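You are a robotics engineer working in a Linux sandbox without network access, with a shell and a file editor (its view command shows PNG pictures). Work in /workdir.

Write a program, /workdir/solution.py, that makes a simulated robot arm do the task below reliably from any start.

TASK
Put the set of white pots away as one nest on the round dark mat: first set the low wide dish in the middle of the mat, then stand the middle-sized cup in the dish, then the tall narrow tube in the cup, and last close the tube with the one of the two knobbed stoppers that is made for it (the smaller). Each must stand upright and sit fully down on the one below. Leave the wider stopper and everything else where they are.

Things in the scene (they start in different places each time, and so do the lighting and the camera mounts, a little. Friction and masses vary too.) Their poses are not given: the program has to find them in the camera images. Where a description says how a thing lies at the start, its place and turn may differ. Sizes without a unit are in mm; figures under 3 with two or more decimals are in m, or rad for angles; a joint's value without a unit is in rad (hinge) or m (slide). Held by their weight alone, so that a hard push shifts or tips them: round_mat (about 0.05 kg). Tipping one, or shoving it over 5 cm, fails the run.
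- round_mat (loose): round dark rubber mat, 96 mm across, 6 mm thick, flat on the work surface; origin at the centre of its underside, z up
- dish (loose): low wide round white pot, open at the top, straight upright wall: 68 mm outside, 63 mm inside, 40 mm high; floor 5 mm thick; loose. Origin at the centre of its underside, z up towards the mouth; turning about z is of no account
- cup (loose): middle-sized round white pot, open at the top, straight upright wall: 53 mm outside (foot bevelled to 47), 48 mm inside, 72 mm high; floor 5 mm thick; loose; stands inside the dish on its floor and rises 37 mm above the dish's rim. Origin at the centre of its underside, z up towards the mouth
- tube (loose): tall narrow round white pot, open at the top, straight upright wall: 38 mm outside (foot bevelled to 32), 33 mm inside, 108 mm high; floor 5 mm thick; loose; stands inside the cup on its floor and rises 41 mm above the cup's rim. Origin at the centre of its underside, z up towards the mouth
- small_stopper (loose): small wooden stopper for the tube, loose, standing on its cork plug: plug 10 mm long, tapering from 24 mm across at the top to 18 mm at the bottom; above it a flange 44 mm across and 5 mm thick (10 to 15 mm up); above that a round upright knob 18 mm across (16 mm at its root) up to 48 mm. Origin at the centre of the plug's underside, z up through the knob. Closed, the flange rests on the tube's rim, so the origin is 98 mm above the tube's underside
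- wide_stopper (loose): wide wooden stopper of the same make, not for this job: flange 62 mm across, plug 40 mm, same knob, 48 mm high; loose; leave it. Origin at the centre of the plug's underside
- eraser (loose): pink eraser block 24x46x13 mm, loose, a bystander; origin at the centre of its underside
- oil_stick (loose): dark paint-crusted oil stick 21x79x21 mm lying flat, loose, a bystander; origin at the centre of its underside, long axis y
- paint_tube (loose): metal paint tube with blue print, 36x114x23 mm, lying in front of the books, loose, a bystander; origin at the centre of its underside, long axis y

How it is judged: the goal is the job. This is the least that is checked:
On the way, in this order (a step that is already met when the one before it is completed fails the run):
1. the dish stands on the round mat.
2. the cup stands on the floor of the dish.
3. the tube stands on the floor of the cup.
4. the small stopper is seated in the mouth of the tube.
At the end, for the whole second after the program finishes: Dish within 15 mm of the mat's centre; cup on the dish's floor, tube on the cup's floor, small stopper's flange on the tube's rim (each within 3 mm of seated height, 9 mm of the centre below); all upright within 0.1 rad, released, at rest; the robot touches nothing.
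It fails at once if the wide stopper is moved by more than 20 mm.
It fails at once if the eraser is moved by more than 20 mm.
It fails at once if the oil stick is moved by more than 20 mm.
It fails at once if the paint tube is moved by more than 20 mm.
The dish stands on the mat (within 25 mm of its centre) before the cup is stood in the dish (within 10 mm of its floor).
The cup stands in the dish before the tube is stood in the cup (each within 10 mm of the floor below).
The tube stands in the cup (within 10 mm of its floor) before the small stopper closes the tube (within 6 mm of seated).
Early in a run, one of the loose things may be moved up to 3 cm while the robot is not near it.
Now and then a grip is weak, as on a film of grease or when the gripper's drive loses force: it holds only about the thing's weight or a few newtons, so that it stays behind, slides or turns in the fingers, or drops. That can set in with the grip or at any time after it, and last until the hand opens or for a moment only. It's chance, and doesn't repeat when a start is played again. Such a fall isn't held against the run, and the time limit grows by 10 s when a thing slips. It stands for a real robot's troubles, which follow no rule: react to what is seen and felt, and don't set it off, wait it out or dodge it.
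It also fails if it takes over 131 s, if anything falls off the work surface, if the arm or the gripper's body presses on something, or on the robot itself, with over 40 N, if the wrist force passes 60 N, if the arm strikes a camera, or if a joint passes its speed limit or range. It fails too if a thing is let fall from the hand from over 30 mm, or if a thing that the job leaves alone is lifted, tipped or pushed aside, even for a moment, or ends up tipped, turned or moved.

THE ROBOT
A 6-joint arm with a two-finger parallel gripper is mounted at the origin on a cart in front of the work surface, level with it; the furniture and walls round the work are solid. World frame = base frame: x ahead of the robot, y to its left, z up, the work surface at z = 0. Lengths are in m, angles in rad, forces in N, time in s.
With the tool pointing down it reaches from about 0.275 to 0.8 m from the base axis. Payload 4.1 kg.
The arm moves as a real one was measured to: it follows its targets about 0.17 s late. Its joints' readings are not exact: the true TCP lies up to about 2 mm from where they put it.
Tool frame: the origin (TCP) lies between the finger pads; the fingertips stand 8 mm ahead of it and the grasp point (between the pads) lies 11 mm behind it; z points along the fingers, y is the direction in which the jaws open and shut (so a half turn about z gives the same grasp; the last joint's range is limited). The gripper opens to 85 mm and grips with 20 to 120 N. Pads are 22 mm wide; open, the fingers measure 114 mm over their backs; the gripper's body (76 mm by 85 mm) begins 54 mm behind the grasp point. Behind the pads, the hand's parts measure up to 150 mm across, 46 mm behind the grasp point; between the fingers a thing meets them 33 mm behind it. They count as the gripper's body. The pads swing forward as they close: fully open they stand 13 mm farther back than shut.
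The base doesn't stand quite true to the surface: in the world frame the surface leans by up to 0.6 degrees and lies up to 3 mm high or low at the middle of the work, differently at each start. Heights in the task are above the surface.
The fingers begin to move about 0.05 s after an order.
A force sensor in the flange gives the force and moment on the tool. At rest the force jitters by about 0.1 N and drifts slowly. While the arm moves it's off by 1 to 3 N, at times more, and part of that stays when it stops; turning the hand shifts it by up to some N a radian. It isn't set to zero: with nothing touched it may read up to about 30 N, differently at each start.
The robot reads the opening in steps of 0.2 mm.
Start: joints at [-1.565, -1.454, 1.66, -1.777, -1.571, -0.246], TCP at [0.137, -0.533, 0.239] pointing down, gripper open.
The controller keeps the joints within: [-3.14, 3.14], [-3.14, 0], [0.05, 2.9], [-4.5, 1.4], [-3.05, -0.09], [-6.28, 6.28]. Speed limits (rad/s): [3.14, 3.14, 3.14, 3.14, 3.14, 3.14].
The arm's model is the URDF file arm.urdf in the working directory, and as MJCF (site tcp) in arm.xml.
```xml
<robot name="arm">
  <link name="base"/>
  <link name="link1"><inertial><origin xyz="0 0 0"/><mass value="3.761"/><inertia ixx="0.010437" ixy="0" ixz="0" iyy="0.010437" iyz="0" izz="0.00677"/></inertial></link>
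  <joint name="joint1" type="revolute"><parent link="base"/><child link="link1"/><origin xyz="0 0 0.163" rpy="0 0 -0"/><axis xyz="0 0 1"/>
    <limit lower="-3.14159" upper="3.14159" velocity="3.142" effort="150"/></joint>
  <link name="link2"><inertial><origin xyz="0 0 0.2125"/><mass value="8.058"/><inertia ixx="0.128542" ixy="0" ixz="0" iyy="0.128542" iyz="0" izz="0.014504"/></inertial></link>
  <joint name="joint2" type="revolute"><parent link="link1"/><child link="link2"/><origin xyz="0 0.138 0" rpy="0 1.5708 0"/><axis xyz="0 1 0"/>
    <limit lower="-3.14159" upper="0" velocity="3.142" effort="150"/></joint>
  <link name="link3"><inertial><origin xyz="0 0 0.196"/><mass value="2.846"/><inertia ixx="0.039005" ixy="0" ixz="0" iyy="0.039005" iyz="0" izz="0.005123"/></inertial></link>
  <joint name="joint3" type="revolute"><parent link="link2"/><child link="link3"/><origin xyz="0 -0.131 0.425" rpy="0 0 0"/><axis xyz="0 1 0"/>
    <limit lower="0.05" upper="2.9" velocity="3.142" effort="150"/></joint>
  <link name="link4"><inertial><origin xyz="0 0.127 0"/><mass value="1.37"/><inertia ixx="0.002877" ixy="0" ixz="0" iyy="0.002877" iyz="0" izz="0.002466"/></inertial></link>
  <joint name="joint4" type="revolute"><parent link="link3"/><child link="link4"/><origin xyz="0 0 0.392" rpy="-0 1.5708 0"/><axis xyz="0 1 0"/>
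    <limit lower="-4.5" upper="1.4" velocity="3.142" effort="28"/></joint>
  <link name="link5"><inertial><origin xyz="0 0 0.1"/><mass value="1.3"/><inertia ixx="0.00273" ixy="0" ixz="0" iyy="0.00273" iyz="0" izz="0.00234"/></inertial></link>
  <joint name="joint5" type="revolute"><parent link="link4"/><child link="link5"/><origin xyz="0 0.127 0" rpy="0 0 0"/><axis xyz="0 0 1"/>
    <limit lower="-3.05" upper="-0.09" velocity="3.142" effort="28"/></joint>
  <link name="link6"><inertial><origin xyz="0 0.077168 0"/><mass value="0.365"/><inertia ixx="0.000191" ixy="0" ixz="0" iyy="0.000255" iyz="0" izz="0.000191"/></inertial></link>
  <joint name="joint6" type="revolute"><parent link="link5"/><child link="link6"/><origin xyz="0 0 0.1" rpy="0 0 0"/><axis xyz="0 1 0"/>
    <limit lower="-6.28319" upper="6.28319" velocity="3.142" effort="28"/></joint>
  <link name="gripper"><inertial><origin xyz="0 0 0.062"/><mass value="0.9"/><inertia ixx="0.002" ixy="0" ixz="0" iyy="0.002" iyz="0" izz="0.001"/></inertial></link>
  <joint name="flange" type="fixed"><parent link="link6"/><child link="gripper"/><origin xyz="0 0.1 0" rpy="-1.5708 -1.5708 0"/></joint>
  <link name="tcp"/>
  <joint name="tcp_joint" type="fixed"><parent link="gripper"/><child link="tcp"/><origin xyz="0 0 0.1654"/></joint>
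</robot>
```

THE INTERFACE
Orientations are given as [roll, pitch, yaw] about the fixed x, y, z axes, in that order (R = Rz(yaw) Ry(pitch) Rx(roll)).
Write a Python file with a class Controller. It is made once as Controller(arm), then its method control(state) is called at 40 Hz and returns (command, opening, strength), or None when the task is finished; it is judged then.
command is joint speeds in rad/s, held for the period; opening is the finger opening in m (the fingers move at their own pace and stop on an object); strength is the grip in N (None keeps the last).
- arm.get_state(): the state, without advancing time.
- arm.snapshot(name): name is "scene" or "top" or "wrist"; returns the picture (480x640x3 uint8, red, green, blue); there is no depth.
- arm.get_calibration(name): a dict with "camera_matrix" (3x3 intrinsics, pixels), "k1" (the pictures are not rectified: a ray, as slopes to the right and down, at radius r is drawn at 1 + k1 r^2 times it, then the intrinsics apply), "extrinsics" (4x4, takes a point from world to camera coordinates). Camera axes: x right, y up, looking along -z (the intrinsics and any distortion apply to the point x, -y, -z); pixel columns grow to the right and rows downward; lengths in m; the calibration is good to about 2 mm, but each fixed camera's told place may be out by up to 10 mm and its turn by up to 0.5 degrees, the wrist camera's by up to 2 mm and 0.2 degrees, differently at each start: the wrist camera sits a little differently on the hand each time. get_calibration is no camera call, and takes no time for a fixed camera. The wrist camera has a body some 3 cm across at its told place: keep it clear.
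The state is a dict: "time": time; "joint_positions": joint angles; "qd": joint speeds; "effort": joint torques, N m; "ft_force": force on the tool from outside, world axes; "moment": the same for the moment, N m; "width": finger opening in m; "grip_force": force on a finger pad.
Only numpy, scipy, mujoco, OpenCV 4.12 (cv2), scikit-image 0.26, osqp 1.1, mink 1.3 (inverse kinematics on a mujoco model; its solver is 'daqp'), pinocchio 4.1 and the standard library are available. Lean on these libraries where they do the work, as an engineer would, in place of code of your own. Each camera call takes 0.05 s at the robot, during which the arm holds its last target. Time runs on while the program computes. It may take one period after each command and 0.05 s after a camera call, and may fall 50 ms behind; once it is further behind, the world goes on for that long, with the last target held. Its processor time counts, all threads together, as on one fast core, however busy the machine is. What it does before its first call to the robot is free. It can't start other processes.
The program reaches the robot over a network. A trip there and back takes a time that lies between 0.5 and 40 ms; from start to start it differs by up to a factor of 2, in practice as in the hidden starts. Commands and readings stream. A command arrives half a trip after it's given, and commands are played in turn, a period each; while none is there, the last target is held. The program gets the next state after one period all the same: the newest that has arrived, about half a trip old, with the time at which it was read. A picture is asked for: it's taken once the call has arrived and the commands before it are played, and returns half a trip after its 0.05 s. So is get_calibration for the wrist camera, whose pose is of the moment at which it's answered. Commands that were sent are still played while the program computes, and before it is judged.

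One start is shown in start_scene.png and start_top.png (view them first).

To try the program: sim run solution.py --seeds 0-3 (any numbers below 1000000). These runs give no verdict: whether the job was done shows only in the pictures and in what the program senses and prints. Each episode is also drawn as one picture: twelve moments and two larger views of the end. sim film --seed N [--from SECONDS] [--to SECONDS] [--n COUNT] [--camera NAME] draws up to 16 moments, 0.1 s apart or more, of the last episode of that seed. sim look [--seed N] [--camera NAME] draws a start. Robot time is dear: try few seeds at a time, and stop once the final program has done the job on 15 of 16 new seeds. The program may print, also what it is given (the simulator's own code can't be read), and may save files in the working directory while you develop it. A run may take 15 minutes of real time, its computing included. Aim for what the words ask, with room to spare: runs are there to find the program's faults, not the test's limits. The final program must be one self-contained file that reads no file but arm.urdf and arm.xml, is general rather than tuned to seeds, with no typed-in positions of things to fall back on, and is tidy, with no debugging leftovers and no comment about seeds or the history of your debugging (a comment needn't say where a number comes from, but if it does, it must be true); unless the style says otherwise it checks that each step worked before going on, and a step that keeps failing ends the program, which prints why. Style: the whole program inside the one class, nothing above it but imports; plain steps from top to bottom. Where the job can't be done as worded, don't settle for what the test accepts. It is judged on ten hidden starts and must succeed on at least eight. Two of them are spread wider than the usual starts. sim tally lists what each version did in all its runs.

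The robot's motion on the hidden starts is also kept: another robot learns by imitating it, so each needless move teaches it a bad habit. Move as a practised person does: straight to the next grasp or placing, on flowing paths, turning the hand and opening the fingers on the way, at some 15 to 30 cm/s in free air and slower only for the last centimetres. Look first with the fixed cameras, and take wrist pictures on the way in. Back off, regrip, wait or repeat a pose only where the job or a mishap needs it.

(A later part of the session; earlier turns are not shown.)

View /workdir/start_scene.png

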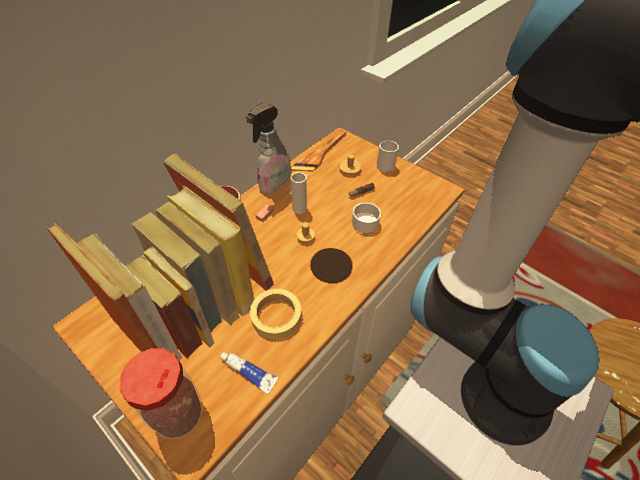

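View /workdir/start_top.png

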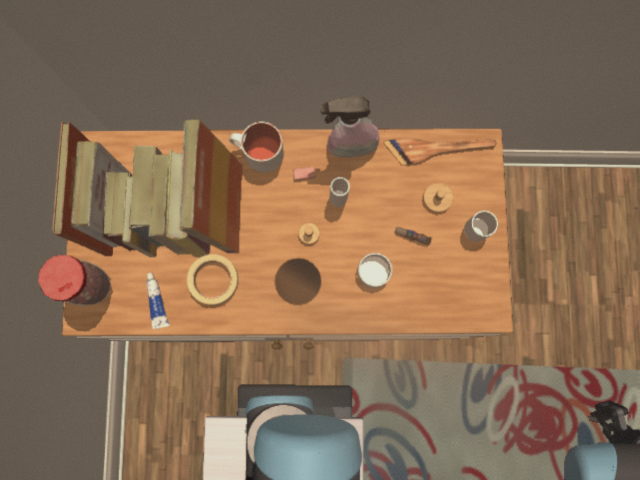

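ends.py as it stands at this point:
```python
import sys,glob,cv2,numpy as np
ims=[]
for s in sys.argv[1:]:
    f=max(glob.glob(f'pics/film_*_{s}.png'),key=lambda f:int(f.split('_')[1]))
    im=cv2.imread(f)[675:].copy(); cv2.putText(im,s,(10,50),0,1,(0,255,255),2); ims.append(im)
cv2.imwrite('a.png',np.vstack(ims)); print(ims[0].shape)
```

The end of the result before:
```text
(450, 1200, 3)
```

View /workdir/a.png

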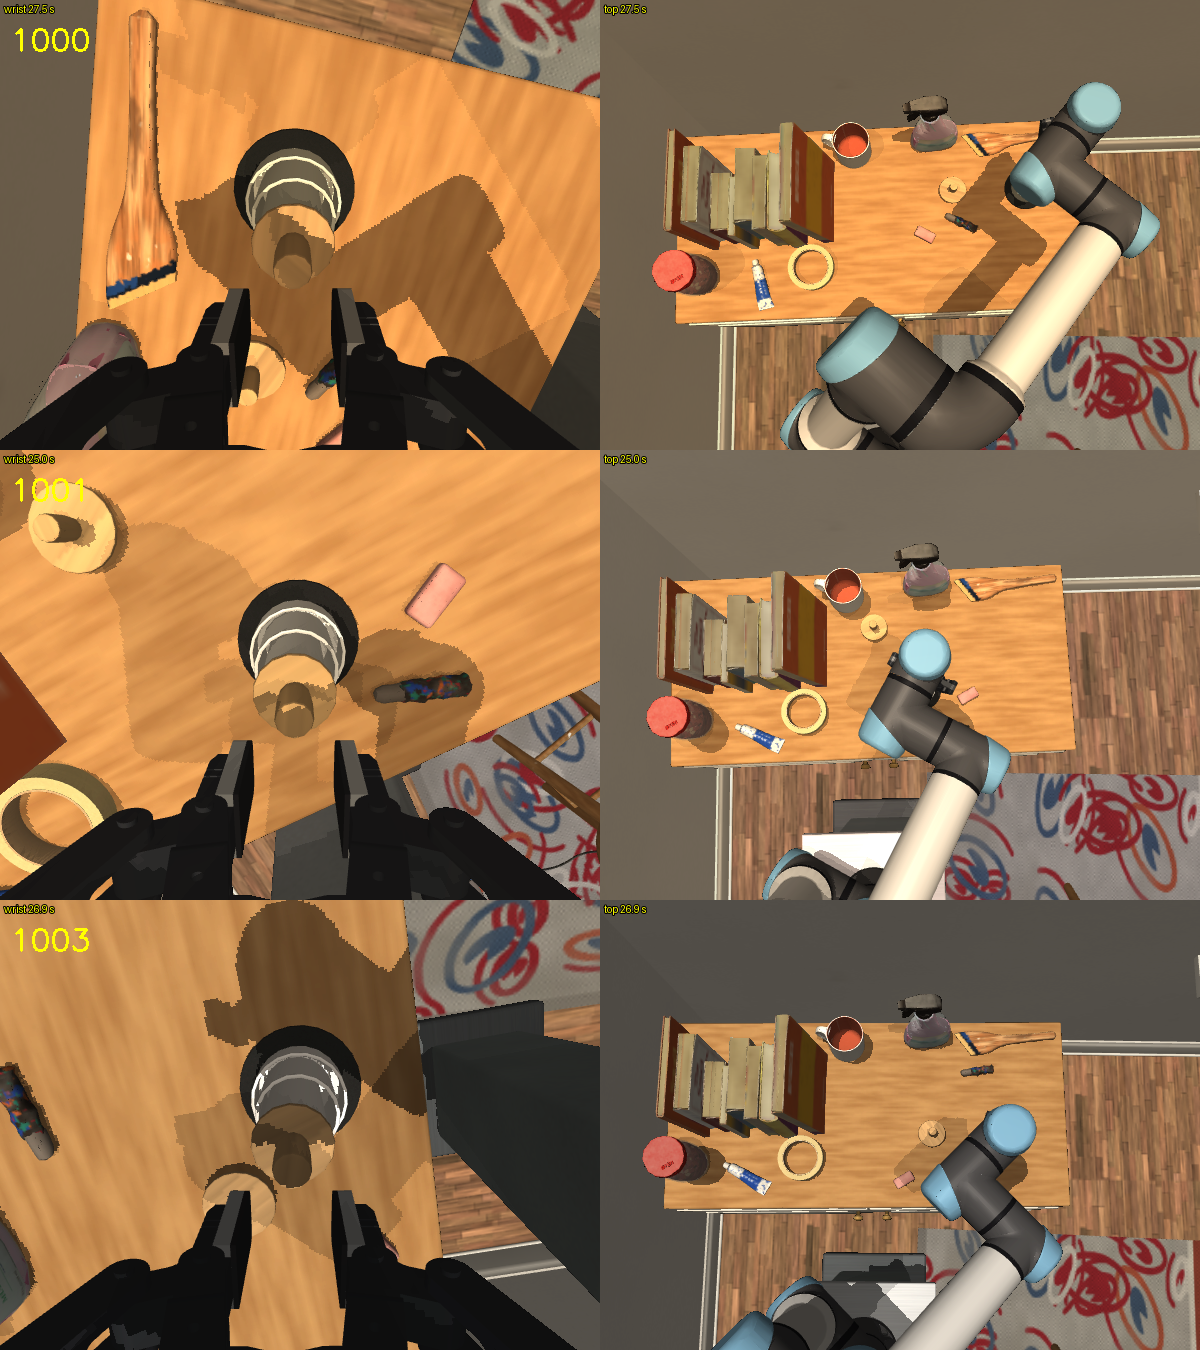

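```bash
cd /workdir && sim run solution.py --seeds 1004-1007 && python ends.py 1004 1005 1006 1007
```

View /workdir/a.png

```text
seed 1004: ran (29.53 s, 0.27 s of it while the program computed)
  peaks (forces smoothed over 0.04 s; joint_speed as a share of its limit): {'wrist_N': 21.3, 'joint_speed': 0.23}
  printed:
    tube: the grip went slack
    The dish sits on the mat, 0.1 mm off its centre.
    The cup sits on the dish, 0.1 mm off its centre.
    The tube sits on the cup, 0.6 mm off its centre.
    The stopper sits on the tube, 0.4 mm off its centre.
seed 1005: ran (25.59 s, 0.28 s of it while the program computed)
  peaks (forces smoothed over 0.04 s; joint_speed as a share of its limit): {'wrist_N': 15.66, 'joint_speed': 0.45}
  printed:
    The dish sits on the mat, 0.3 mm off its centre.
    The cup sits on the dish, 0.6 mm off its centre.
    The tube sits on the cup, 0.8 mm off its centre.
    The stopper sits on the tube, 0.3 mm off its centre.
seed 1006: ran (30.17 s, 0.24 s of it while the program computed)
  peaks (forces smoothed over 0.04 s; joint_speed as a share of its limit): {'wrist_N': 12.4, 'joint_speed': 0.45}
  printed:
    The dish sits on the mat, 0.6 mm off its centre.
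    The cup sits on the dish, 0.6 mm off its centre.
    The tube sits on the cup, 1.2 mm off its centre.
    The stopper sits on the tube, 0.1 mm off its centre.
seed 1007: ran (26.56 s, 0.28 s of it while the program computed)
  peaks (forces smoothed over 0.04 s; joint_speed as a share of its limit): {'wrist_N': 17.86, 'joint_speed': 0.47}
  printed:
    The dish sits on the mat, 0.3 mm off its centre.
    The cup sits on the dish, 0.5 mm off its centre.
    The tube sits on the cup, 0.2 mm off its centre.
    The stopper sits on the tube, 0.2 mm off its centre.
seed 1004 drawn, picture: /workdir/pics/film_35_1004.png
seed 1005 drawn, picture: /workdir/pics/film_35_1005.png
seed 1006 drawn, picture: /workdir/pics/film_35_1006.png
seed 1007 drawn, picture: /workdir/pics/film_35_1007.png
4 run
(450, 1200, 3)
```

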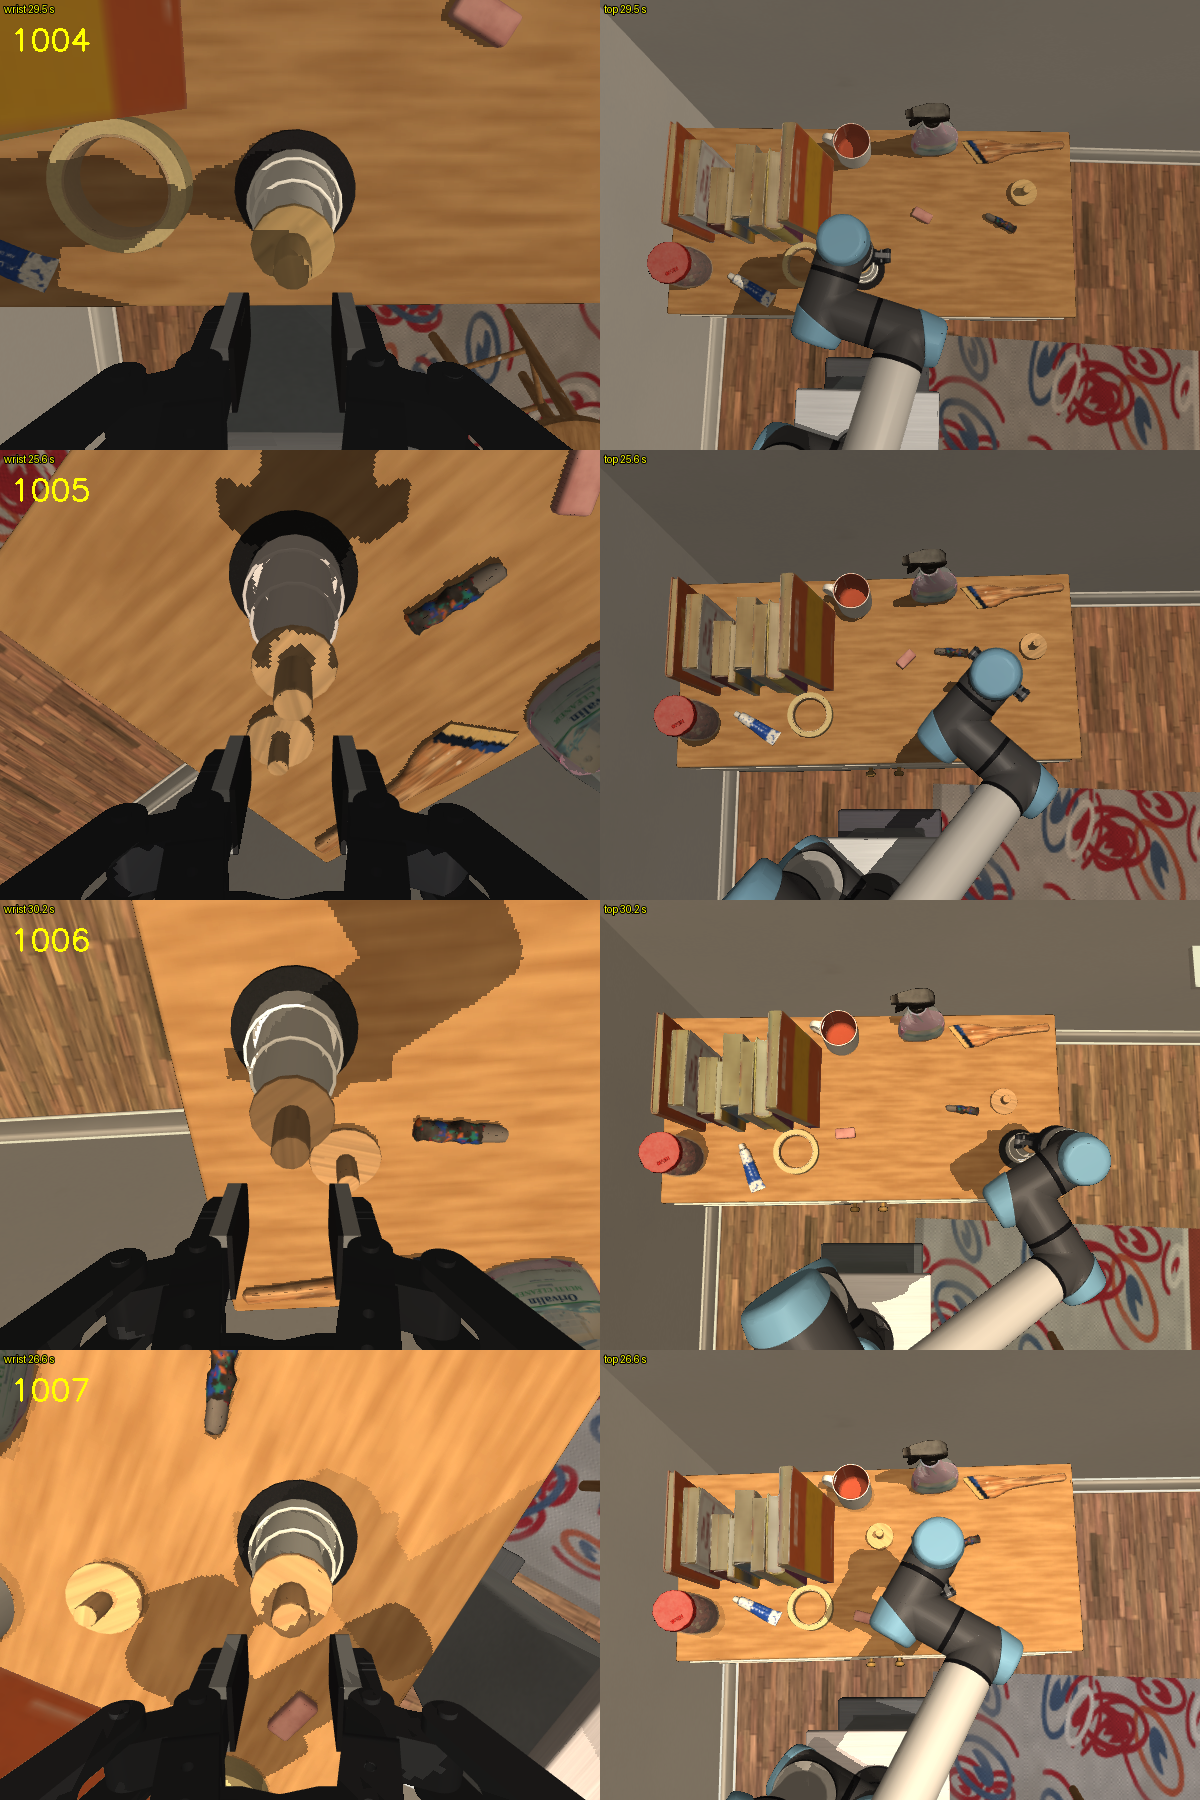

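```bash
cd /workdir && sim run solution.py --seeds 1008-1011 && python ends.py 1008 1009 1010 1011
```

View /workdir/a.png

```text
seed 1008: ran (29.04 s, 0.26 s of it while the program computed)
  peaks (forces smoothed over 0.04 s; joint_speed as a share of its limit): {'wrist_N': 26.15, 'joint_speed': 0.3}
  printed:
    The dish sits on the mat, 0.2 mm off its centre.
    The cup sits on the dish, 0.8 mm off its centre.
    The tube sits on the cup, 0.9 mm off its centre.
    The stopper sits on the tube, 2.4 mm off its centre.
seed 1009: ran (26.02 s, 0.28 s of it while the program computed)
  peaks (forces smoothed over 0.04 s; joint_speed as a share of its limit): {'wrist_N': 15.35, 'joint_speed': 0.17}
  printed:
    The dish sits on the mat, 0.2 mm off its centre.
    The cup sits on the dish, 0.2 mm off its centre.
    The tube sits on the cup, 0.7 mm off its centre.
    The stopper sits on the tube, 0.2 mm off its centre.
seed 1010: ran (29.01 s, 0.28 s of it while the program computed)
  peaks (forces smoothed over 0.04 s; joint_speed as a share of its limit): {'wrist_N': 14.39, 'joint_speed': 0.59}
  printed:
    The dish sits on the mat, 0.4 mm off its centre.
    The cup sits on the dish, 0.4 mm off its centre.
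    The tube sits on the cup, 1.0 mm off its centre.
    The stopper sits on the tube, 0.3 mm off its centre.
seed 1011: ran (29.04 s, 0.29 s of it while the program computed)
  peaks (forces smoothed over 0.04 s; joint_speed as a share of its limit): {'wrist_N': 9.06, 'joint_speed': 0.44}
  printed:
    The dish sits on the mat, 0.3 mm off its centre.
    The cup sits on the dish, 0.5 mm off its centre.
    The tube sits on the cup, 0.2 mm off its centre.
    The stopper sits on the tube, 0.3 mm off its centre.
seed 1008 drawn, picture: /workdir/pics/film_39_1008.png
seed 1009 drawn, picture: /workdir/pics/film_39_1009.png
seed 1010 drawn, picture: /workdir/pics/film_39_1010.png
seed 1011 drawn, picture: /workdir/pics/film_39_1011.png
4 run
(450, 1200, 3)
```

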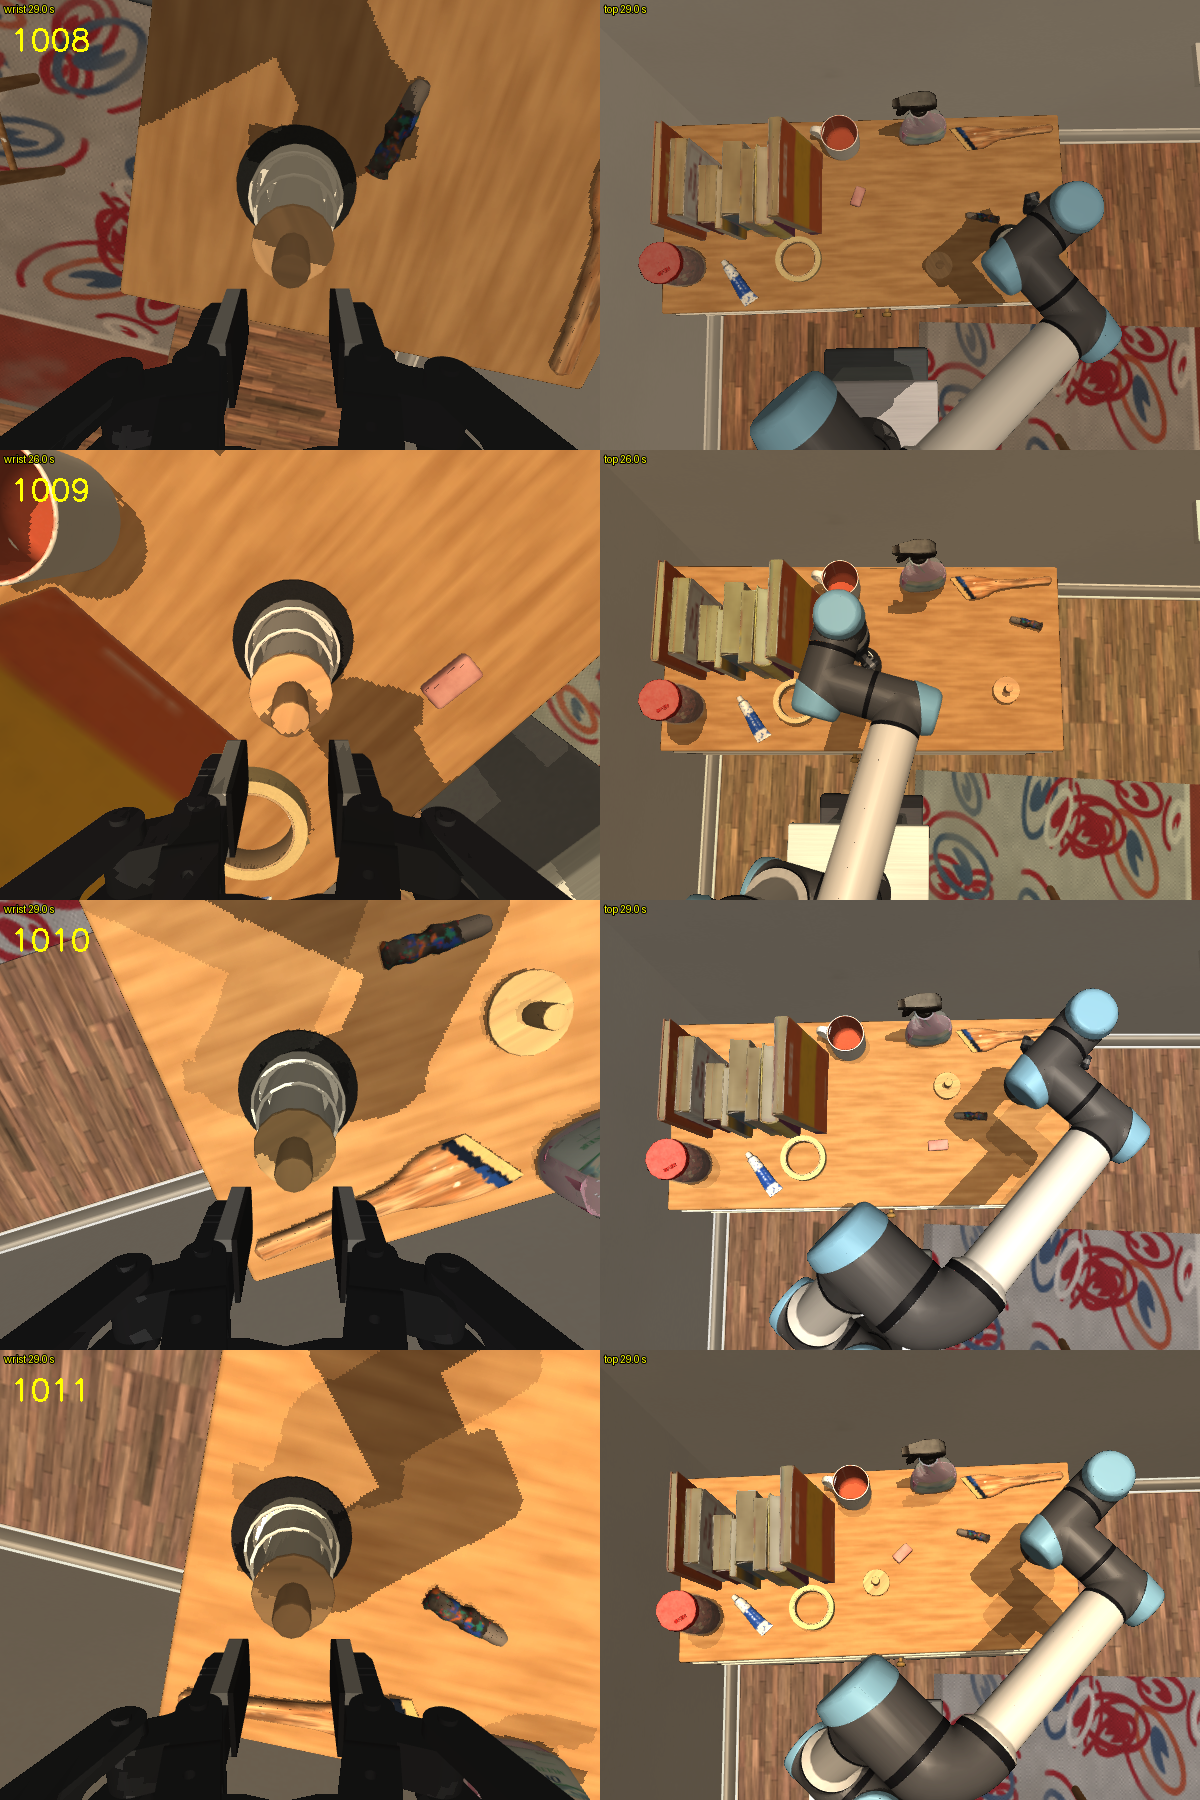

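```bash
cd /workdir && sim run solution.py --seeds 1012-1015 && python ends.py 1012 1013 1014 1015; sim film --seed 1008 --from 4 --to 29 --n 16 --camera wrist
```

View /workdir/a.png

```text
seed 1012: ran (29.73 s, 0.21 s of it while the program computed)
  peaks (forces smoothed over 0.04 s; joint_speed as a share of its limit): {'wrist_N': 17.74, 'joint_speed': 0.5}
  printed:
    tube: the grip went slack
    The dish sits on the mat, 0.3 mm off its centre.
    The cup sits on the dish, 0.5 mm off its centre.
    The tube sits on the cup, 0.4 mm off its centre.
    The stopper sits on the tube, 0.4 mm off its centre.
seed 1013: ran (27.4 s, 0.23 s of it while the program computed)
  peaks (forces smoothed over 0.04 s; joint_speed as a share of its limit): {'wrist_N': 10.65, 'joint_speed': 0.29}
  printed:
    The dish sits on the mat, 0.4 mm off its centre.
    The cup sits on the dish, 1.0 mm off its centre.
    The tube sits on the cup, 0.4 mm off its centre.
    The stopper sits on the tube, 0.7 mm off its centre.
seed 1014: ran (27.14 s, 0.23 s of it while the program computed)
  peaks (forces smoothed over 0.04 s; joint_speed as a share of its limit): {'wrist_N': 10.46, 'joint_speed': 0.47}
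  printed:
    The dish sits on the mat, 0.3 mm off its centre.
    The cup sits on the dish, 0.5 mm off its centre.
    The tube sits on the cup, 0.0 mm off its centre.
    The stopper sits on the tube, 0.3 mm off its centre.
seed 1015: ran (25.32 s, 0.24 s of it while the program computed)
  peaks (forces smoothed over 0.04 s; joint_speed as a share of its limit): {'wrist_N': 9.14, 'joint_speed': 0.23}
  printed:
    The dish sits on the mat, 0.5 mm off its centre.
    The cup sits on the dish, 0.3 mm off its centre.
    The tube sits on the cup, 0.2 mm off its centre.
    The stopper sits on the tube, 1.0 mm off its centre.
seed 1012 drawn, picture: /workdir/pics/film_43_1012.png
seed 1013 drawn, picture: /workdir/pics/film_43_1013.png
seed 1014 drawn, picture: /workdir/pics/film_43_1014.png
seed 1015 drawn, picture: /workdir/pics/film_43_1015.png
4 run
(450, 1200, 3)
picture: /workdir/pics/part_1_1008.png
```

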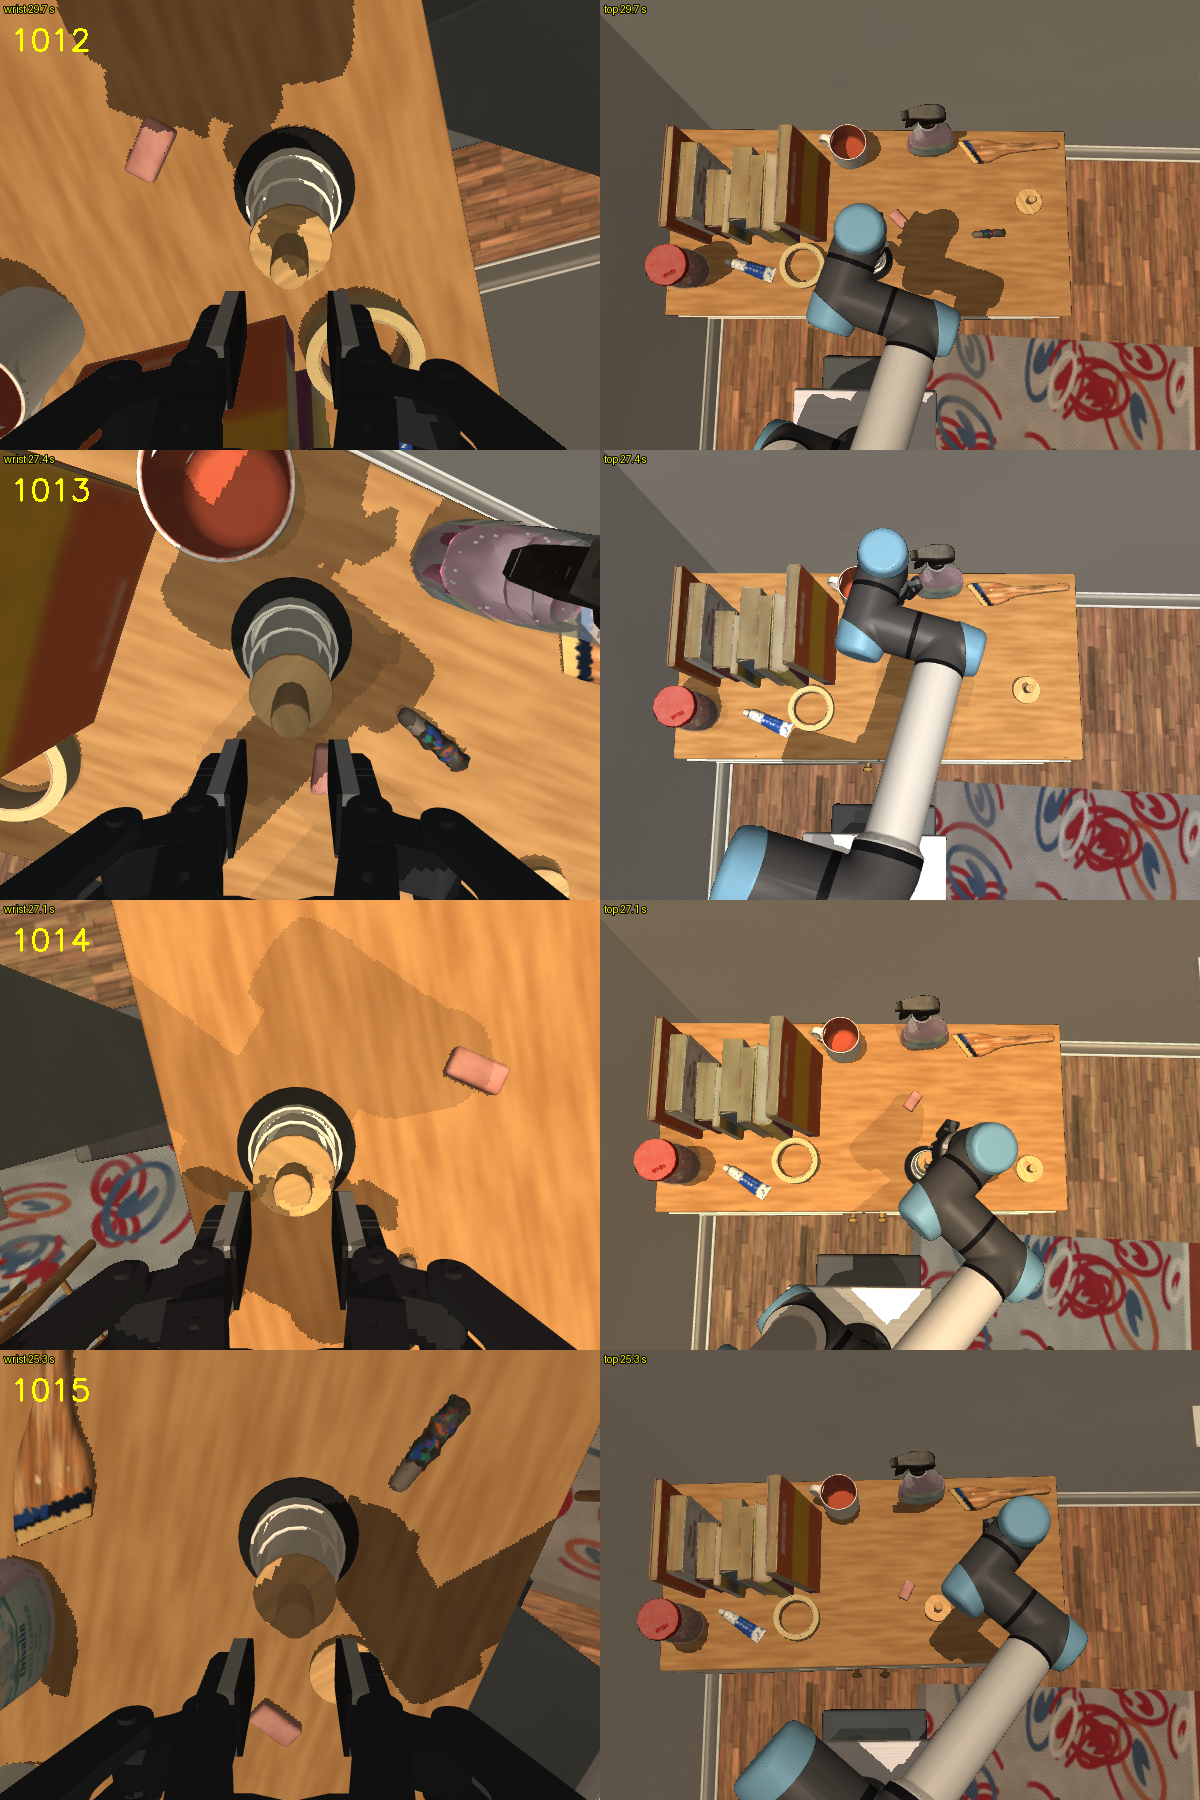

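View /workdir/pics/part_1_1008.png

```bash
cd /workdir && sim tally | tail -3; grep -n -i -E "seed|debug|todo|pickle|open\(" solution.py; wc -l solution.py
```

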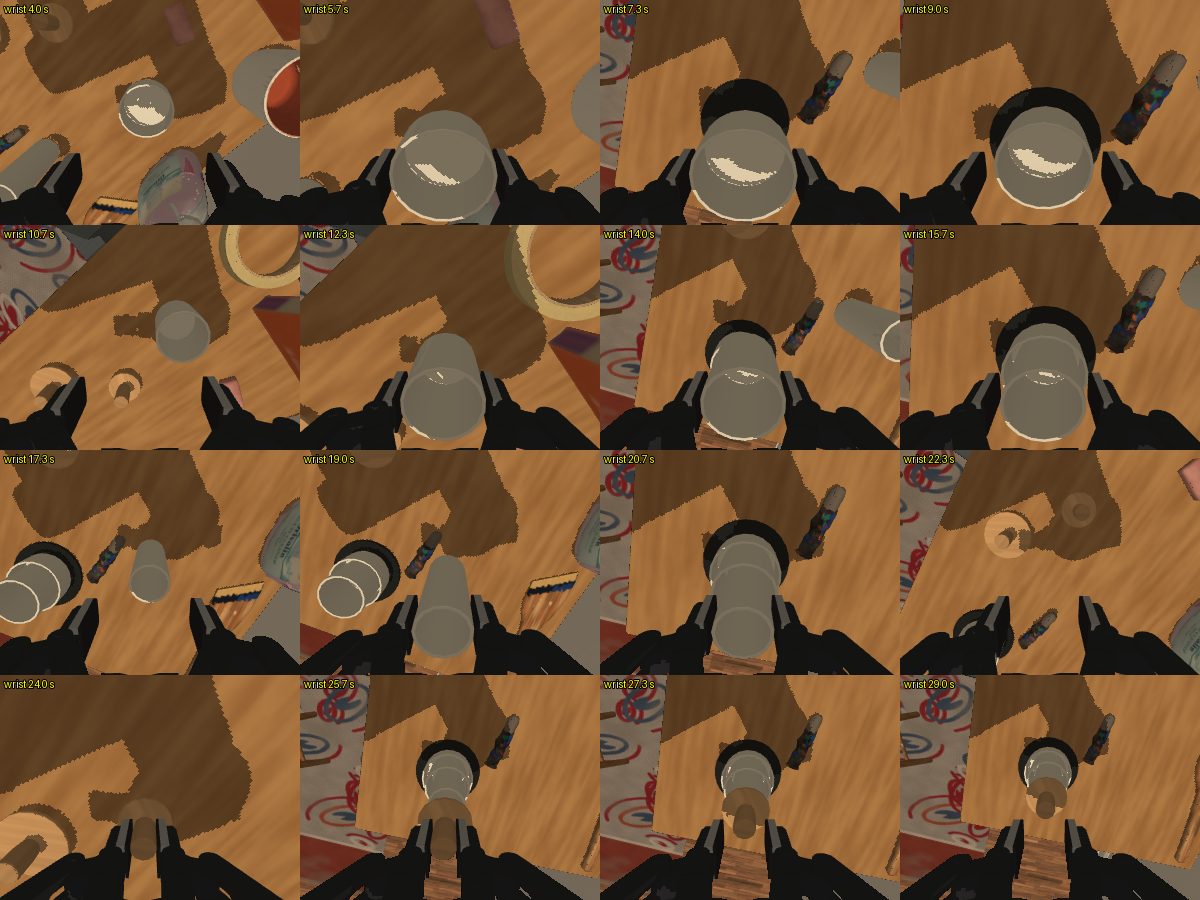

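```text
version 10, dev2.py: 3 runs, on seeds 8,11-12; peak wrist force 14 N, highest fall 860 mm, largest shift of a thing to be left alone 0 mm
version 11, dev2.py: 2 runs, on seeds 8,11; peak wrist force 16 N, highest fall 67 mm, largest shift of a thing to be left alone 0 mm
version 12, solution.py as it stands: 16 runs, on seeds 1000-1015; peak wrist force 26 N, highest fall 0 mm, largest shift of a thing to be left alone 0 mm
1155 solution.py
```

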